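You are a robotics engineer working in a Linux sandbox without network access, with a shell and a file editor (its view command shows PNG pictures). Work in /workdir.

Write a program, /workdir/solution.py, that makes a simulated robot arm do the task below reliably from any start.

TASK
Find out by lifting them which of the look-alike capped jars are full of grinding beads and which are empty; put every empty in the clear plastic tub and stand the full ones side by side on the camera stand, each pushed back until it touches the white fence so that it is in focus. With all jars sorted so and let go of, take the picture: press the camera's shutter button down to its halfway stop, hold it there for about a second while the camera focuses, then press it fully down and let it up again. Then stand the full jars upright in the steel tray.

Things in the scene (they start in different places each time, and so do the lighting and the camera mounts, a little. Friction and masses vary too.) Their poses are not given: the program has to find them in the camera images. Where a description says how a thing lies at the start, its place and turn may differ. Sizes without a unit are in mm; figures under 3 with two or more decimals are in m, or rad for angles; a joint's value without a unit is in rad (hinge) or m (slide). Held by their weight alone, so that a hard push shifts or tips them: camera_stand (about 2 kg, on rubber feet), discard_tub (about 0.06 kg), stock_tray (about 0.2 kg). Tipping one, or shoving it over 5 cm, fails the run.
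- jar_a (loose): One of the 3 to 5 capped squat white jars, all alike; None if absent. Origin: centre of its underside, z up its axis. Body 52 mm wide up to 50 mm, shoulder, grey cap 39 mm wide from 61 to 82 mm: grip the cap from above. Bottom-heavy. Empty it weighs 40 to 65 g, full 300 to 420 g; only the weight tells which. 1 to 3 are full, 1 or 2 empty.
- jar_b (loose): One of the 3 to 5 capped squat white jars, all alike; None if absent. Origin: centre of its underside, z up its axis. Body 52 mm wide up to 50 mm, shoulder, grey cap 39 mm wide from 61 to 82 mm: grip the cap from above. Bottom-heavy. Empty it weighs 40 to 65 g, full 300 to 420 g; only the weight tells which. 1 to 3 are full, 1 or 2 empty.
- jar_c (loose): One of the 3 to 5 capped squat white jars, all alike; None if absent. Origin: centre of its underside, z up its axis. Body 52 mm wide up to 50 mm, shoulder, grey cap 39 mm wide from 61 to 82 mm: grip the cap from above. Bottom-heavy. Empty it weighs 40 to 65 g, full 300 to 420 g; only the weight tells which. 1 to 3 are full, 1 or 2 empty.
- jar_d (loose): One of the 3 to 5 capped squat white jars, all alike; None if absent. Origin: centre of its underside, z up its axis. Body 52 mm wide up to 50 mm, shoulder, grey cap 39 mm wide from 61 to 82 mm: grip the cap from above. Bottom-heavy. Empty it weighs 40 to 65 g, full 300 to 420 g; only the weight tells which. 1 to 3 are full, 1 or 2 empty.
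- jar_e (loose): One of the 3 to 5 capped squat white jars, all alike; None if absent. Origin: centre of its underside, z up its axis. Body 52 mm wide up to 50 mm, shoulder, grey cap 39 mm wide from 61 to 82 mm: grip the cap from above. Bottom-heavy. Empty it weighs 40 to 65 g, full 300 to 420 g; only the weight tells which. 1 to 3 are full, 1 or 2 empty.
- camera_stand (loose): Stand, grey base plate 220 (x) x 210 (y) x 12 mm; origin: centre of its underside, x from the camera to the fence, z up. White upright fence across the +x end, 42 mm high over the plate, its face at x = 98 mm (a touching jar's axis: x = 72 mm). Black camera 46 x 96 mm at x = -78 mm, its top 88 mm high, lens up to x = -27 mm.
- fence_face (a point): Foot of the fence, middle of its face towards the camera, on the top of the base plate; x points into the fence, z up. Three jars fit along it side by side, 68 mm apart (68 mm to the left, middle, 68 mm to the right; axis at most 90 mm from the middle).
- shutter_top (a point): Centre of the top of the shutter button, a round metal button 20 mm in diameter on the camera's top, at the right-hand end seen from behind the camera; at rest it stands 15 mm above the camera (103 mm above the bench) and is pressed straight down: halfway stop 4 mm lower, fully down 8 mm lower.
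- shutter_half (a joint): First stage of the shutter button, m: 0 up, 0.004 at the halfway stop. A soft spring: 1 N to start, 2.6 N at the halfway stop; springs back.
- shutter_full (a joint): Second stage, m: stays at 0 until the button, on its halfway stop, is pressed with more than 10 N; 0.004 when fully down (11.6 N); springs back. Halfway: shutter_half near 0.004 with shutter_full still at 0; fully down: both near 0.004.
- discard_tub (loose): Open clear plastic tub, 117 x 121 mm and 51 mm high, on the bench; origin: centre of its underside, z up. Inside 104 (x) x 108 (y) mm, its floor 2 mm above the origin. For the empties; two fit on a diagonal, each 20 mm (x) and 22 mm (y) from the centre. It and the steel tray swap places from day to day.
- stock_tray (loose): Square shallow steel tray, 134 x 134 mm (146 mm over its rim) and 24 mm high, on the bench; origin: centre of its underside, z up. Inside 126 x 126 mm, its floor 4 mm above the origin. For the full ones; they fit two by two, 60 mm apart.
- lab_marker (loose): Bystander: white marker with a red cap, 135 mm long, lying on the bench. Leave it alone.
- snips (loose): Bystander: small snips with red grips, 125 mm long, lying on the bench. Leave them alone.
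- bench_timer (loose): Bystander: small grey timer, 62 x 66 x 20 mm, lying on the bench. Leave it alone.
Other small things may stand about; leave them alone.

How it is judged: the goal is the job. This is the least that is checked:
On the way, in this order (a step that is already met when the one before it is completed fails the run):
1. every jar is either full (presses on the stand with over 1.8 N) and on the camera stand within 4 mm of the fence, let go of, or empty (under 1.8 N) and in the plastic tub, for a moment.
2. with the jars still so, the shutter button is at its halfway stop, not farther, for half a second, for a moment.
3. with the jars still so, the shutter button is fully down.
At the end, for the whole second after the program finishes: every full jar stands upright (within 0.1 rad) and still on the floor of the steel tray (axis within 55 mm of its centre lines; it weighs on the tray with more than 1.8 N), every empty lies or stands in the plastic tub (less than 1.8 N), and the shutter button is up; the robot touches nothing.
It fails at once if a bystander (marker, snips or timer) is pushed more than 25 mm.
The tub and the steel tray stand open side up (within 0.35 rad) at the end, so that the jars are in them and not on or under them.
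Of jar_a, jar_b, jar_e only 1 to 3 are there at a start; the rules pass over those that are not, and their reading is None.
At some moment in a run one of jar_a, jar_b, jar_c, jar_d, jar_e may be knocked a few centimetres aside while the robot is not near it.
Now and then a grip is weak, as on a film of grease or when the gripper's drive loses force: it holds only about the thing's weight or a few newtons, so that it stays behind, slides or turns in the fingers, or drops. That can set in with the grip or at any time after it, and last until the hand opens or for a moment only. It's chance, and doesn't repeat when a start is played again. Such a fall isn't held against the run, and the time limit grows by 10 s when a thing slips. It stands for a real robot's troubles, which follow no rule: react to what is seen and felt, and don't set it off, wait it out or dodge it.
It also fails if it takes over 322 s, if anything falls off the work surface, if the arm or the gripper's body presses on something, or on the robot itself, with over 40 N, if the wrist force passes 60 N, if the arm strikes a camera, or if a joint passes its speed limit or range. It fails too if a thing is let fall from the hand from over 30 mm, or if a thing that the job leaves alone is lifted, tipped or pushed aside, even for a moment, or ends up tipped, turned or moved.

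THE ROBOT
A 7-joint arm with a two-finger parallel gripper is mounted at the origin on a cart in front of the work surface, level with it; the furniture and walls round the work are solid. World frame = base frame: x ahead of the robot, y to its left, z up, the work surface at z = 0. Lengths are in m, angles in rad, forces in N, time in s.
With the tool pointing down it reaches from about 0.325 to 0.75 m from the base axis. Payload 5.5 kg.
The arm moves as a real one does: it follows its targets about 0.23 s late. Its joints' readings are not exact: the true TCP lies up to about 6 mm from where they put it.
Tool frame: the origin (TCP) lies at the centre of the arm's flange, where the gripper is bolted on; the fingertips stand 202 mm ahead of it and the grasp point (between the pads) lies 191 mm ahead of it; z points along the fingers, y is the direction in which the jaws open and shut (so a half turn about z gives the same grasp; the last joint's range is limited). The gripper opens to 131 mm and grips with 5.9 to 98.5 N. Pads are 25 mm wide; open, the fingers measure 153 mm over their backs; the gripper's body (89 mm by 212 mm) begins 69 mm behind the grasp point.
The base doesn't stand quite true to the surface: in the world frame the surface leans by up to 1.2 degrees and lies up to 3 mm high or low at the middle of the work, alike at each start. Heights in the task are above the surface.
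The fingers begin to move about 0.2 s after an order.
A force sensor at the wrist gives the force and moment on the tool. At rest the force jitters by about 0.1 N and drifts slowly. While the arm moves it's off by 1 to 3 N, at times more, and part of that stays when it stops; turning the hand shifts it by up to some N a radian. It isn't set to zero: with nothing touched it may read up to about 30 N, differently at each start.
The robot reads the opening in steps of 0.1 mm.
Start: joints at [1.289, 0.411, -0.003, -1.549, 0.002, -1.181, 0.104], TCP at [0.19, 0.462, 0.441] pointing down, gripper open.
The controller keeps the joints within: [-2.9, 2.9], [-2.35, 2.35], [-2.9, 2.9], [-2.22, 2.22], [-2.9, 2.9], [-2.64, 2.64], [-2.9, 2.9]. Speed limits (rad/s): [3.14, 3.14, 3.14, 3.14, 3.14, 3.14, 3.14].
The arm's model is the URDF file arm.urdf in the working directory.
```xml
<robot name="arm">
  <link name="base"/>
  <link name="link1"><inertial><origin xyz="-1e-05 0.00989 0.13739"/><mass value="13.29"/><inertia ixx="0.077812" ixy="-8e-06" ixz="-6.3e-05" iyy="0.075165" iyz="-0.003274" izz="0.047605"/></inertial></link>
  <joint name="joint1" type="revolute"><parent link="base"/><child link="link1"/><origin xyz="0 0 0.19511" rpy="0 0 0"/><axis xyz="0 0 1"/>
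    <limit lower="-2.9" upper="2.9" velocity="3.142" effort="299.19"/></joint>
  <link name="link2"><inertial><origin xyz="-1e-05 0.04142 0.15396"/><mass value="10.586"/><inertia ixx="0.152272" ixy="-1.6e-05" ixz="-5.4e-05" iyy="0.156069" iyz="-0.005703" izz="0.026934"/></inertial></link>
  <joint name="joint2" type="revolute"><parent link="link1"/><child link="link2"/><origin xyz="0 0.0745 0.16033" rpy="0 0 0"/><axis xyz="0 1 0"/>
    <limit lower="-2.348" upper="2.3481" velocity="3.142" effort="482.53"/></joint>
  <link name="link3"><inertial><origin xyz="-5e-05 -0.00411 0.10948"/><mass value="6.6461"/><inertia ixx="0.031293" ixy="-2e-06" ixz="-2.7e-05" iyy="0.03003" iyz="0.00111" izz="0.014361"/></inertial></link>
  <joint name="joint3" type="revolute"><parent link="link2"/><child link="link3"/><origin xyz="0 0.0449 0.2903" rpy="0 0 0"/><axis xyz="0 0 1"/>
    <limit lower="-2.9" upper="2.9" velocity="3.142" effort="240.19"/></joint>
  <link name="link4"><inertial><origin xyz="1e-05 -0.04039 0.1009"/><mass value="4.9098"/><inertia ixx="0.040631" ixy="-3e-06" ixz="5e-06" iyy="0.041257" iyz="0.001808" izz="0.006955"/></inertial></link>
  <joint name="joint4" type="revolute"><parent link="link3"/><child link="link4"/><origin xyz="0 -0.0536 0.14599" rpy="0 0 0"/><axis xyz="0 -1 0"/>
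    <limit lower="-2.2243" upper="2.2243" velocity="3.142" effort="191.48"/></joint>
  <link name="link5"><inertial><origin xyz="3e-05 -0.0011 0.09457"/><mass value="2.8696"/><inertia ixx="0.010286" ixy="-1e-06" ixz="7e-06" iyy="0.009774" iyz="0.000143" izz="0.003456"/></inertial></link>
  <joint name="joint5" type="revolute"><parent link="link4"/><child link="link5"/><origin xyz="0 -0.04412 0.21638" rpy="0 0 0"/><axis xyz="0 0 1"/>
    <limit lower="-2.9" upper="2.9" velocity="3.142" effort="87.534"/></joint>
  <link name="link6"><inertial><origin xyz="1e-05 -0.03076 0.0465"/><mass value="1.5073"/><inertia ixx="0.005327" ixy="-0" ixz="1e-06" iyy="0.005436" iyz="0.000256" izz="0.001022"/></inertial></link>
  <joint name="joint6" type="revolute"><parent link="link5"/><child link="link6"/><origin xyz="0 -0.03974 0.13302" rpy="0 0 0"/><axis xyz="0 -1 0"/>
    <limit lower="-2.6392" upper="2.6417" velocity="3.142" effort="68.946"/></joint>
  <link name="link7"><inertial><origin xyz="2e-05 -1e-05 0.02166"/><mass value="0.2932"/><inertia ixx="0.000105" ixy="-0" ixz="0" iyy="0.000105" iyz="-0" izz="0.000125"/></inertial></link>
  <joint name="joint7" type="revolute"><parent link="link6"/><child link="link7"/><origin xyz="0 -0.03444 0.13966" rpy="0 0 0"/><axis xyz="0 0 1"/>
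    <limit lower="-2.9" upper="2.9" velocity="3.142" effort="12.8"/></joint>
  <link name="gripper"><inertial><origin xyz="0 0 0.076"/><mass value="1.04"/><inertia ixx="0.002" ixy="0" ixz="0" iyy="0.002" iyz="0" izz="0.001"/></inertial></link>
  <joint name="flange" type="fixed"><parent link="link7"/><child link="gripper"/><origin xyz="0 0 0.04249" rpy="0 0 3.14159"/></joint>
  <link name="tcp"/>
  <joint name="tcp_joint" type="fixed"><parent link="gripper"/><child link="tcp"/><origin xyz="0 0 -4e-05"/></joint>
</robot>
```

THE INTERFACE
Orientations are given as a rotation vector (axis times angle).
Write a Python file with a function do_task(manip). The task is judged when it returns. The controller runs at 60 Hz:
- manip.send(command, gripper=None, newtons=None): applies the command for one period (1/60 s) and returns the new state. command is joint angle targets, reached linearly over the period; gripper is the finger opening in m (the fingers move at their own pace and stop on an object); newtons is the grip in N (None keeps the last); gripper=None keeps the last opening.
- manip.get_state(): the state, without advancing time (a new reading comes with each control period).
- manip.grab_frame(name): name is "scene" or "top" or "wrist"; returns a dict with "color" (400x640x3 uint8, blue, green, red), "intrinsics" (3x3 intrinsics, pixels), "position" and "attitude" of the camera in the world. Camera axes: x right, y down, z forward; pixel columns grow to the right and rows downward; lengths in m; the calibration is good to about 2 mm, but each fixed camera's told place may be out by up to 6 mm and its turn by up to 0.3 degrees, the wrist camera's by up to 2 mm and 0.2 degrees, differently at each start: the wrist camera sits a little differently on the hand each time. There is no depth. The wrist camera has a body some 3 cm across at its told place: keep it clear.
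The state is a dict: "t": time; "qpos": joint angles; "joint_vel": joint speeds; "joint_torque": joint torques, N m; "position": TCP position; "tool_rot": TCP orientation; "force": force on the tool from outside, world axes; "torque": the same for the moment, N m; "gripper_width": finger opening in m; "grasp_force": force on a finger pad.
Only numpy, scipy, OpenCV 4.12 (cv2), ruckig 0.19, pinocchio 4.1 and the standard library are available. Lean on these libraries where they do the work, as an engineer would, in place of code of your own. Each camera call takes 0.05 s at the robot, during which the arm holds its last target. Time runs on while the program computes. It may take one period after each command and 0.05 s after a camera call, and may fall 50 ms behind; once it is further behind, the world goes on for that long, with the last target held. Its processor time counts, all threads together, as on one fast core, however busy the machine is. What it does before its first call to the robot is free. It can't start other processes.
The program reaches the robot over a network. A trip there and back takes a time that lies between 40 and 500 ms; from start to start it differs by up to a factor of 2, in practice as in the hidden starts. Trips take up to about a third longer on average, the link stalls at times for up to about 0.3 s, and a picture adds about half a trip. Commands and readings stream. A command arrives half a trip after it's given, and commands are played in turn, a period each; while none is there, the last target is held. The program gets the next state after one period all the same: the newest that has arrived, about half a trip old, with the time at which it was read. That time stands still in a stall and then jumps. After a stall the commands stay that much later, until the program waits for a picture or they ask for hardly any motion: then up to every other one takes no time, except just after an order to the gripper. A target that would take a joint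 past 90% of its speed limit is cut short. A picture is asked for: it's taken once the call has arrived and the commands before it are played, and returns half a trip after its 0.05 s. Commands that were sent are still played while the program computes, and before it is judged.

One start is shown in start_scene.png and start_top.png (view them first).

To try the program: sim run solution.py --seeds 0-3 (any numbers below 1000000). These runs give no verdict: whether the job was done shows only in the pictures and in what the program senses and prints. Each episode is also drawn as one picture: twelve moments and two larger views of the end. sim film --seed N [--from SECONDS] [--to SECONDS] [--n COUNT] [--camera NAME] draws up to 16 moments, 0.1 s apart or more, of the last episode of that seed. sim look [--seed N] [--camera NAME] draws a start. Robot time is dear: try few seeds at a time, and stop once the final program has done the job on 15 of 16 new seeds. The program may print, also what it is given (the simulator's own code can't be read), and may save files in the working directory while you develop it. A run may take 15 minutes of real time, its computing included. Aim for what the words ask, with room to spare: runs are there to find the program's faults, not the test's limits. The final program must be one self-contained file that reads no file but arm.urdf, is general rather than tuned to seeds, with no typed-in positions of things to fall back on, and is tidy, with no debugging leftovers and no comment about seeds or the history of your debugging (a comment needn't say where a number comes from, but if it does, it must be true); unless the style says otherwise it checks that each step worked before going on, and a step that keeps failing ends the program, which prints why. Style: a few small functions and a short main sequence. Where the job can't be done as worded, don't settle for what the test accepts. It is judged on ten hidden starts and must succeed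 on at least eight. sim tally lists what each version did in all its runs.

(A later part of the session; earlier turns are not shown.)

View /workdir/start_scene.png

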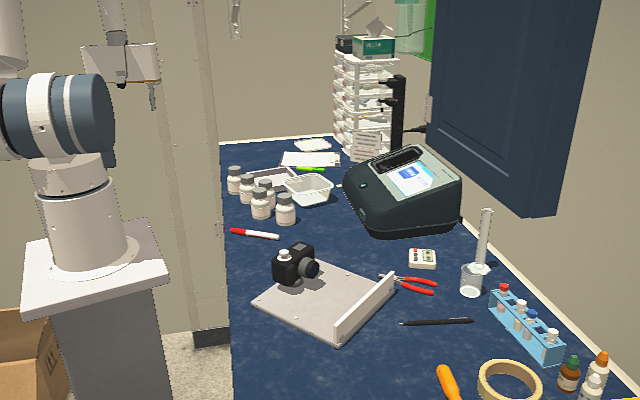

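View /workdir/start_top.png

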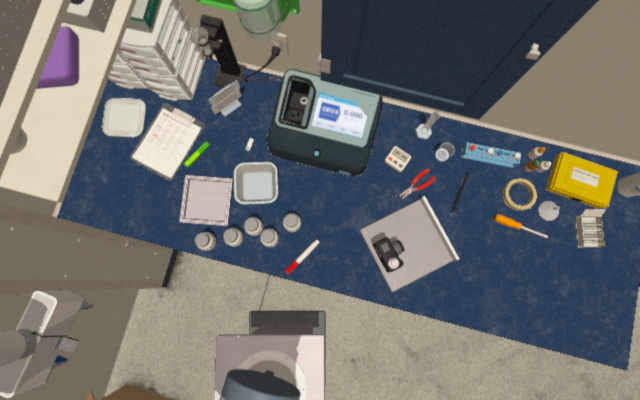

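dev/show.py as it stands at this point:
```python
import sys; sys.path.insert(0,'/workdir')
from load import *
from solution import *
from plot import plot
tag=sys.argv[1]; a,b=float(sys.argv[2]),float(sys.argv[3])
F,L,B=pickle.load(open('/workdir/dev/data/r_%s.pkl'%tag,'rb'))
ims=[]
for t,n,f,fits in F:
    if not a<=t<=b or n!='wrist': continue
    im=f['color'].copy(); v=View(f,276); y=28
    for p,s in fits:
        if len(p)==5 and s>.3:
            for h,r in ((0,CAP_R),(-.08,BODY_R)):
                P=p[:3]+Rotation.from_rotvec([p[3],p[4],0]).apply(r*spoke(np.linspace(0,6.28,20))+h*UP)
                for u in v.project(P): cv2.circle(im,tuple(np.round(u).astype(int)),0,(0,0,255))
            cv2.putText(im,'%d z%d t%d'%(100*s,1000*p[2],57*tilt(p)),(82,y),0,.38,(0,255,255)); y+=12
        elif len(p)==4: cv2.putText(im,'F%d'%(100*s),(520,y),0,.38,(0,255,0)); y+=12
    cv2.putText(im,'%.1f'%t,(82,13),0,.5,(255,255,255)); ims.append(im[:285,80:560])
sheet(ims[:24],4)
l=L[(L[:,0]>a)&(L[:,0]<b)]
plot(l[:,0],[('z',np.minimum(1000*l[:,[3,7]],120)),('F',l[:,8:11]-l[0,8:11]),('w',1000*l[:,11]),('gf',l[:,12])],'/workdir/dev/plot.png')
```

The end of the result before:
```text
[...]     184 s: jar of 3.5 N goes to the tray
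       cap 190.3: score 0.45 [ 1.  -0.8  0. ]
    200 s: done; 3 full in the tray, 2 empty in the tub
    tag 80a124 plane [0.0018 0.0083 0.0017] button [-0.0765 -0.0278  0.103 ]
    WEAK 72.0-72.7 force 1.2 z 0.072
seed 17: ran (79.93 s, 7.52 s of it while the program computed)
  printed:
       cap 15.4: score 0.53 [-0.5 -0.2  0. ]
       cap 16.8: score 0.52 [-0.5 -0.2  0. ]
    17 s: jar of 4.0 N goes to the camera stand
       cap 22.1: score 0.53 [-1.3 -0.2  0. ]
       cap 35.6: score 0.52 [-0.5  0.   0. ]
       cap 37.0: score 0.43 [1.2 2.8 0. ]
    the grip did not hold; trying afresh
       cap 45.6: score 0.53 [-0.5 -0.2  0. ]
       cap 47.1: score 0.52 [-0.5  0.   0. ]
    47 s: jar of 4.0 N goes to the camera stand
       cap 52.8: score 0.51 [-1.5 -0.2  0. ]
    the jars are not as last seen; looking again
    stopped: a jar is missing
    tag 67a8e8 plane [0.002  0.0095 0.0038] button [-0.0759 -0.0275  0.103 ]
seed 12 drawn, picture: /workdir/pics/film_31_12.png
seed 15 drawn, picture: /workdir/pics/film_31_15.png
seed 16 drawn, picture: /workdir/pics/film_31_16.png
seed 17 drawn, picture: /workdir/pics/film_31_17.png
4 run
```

```bash
cd /workdir; python3 dev/show.py 67a8e8 8 90; sim film --seed 17 --from 47 --to 64 --n 16 --camera top
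```

View /workdir/dev/m.png

View /workdir/pics/film_31_17.png

```text
picture: /workdir/pics/part_1_17.png
Traceback (most recent call last):
  File "/workdir/dev/show.py", line 16, in <module>
    cv2.putText(im,'%d z%d t%d'%(100*s,1000*p[2],57*tilt(p)),(82,y),0,.38,(0,255,255)); y+=12
                                                    ^^^^
NameError: name 'tilt' is not defined
```

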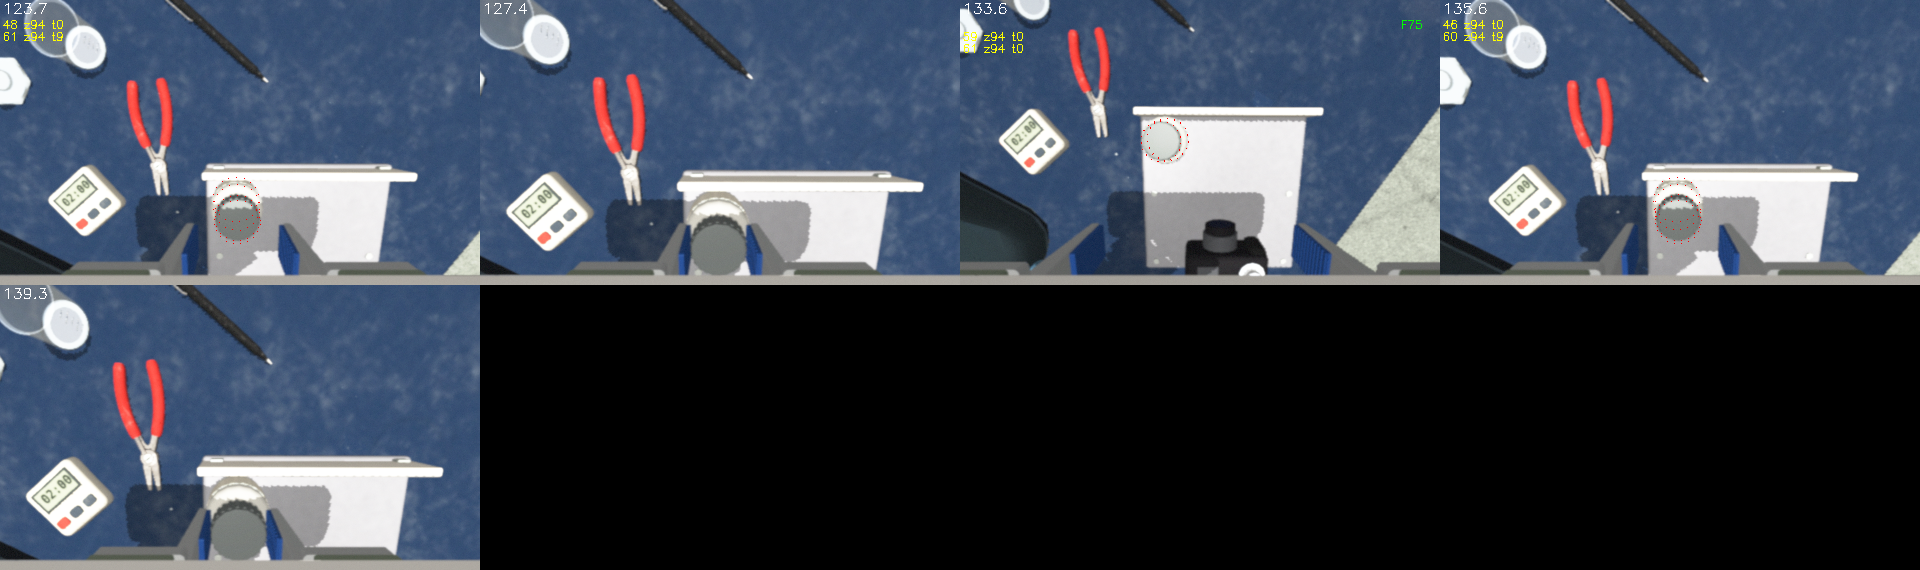

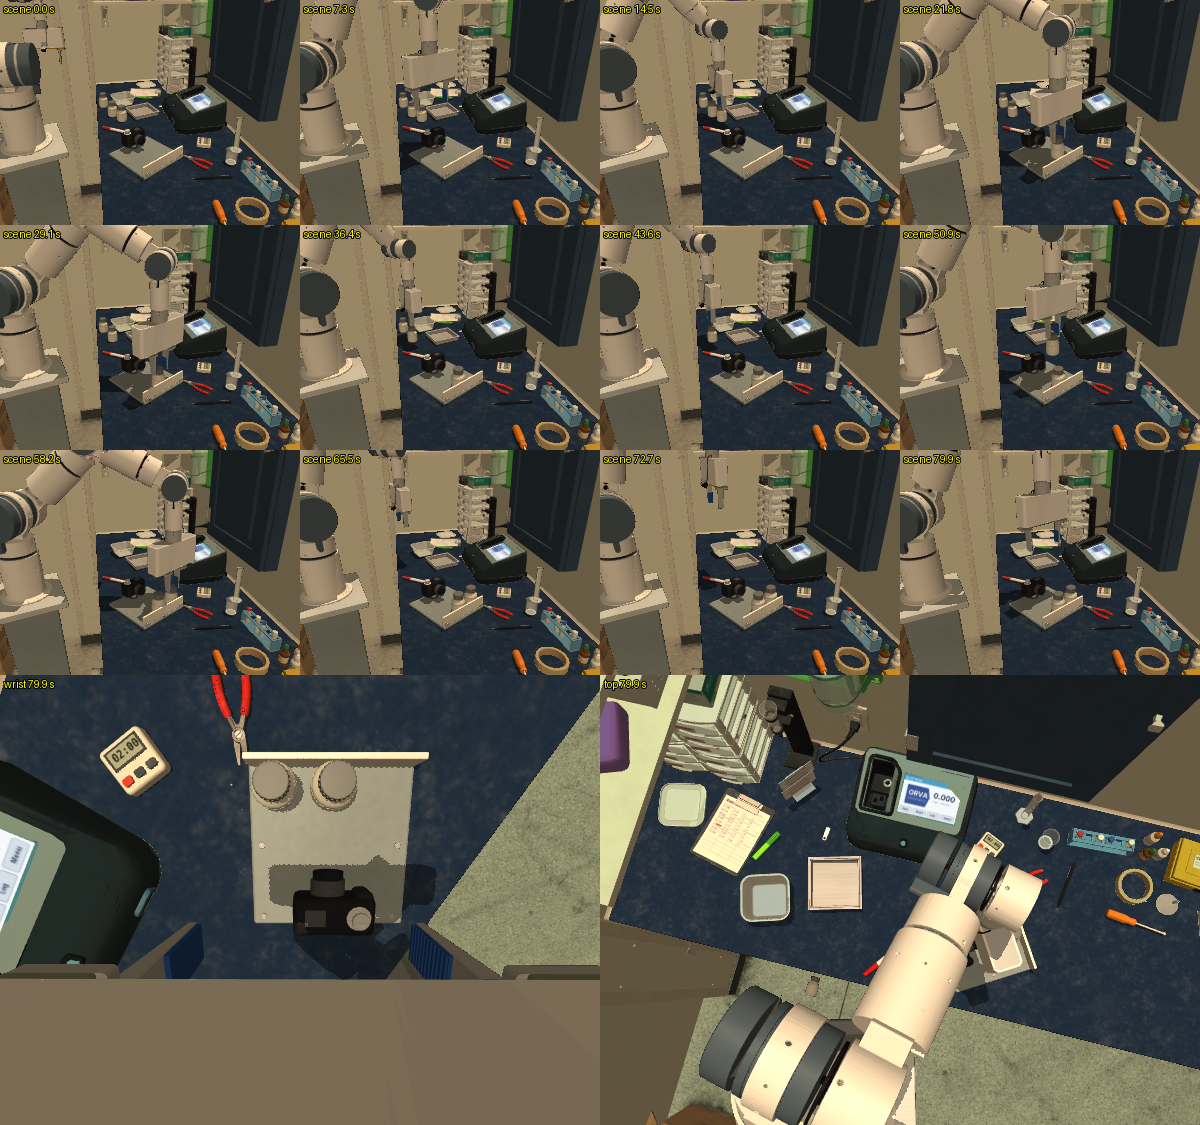

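```bash
cd /workdir; sed -i 's/57\*tilt(p)/57*np.hypot(*p[3:])/' dev/show.py; sed -i 's/tilt(j)==0/j[3]==j[4]==0/' dev/t9.py; python3 dev/show.py 67a8e8 30 90
```

View /workdir/dev/m.png

View /workdir/pics/part_1_17.png

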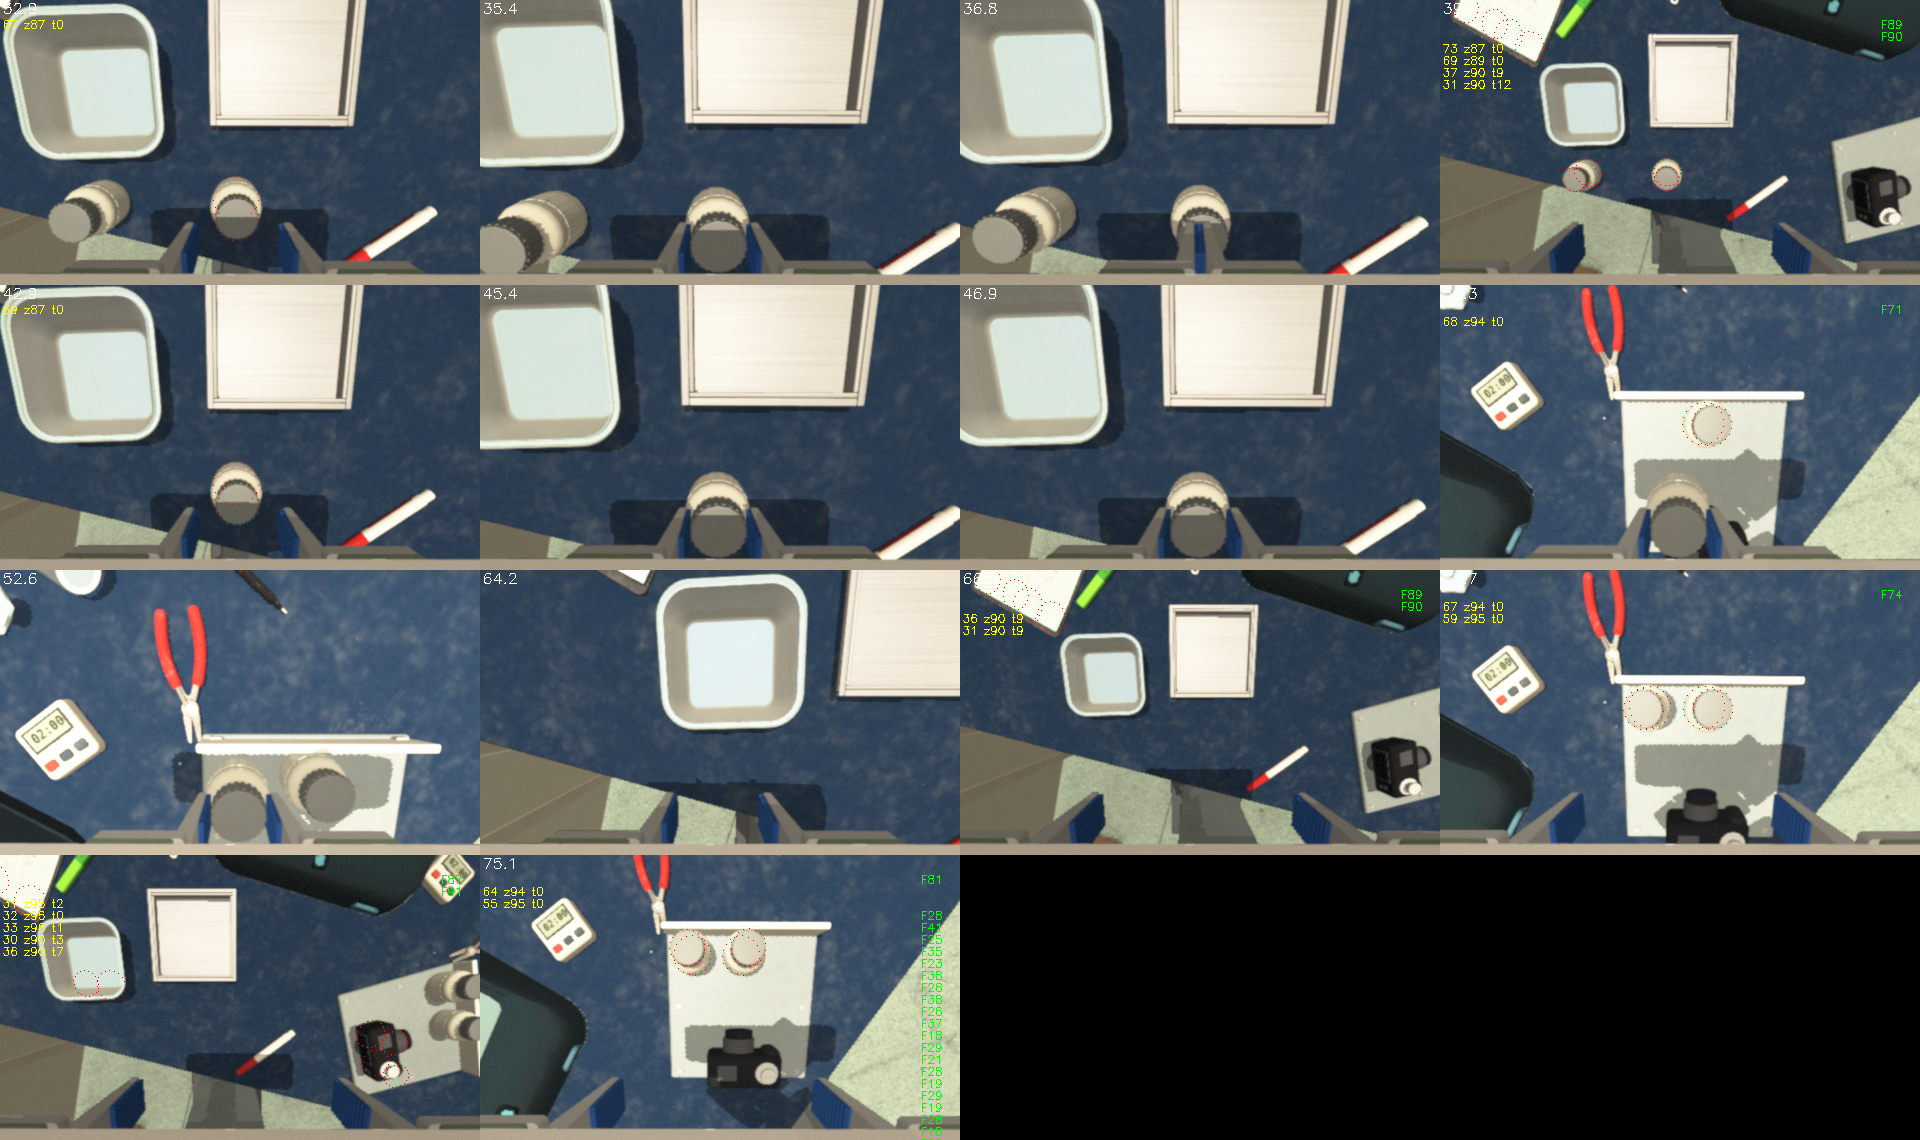

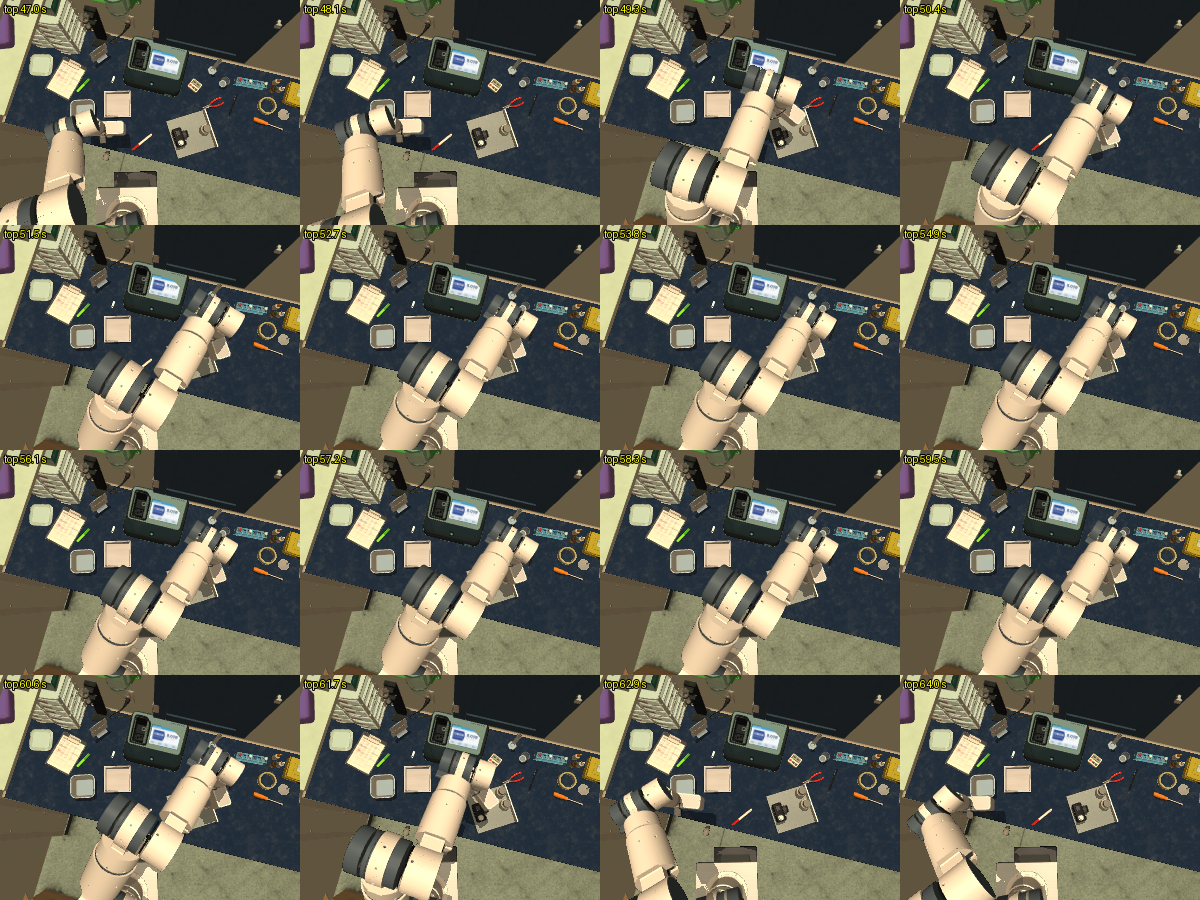

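```bash
cd /workdir; sim film --seed 17 --from 38.8 --to 41.8 --n 16 --camera wrist
```

View /workdir/pics/part_2_17.png

```text
picture: /workdir/pics/part_2_17.png
```

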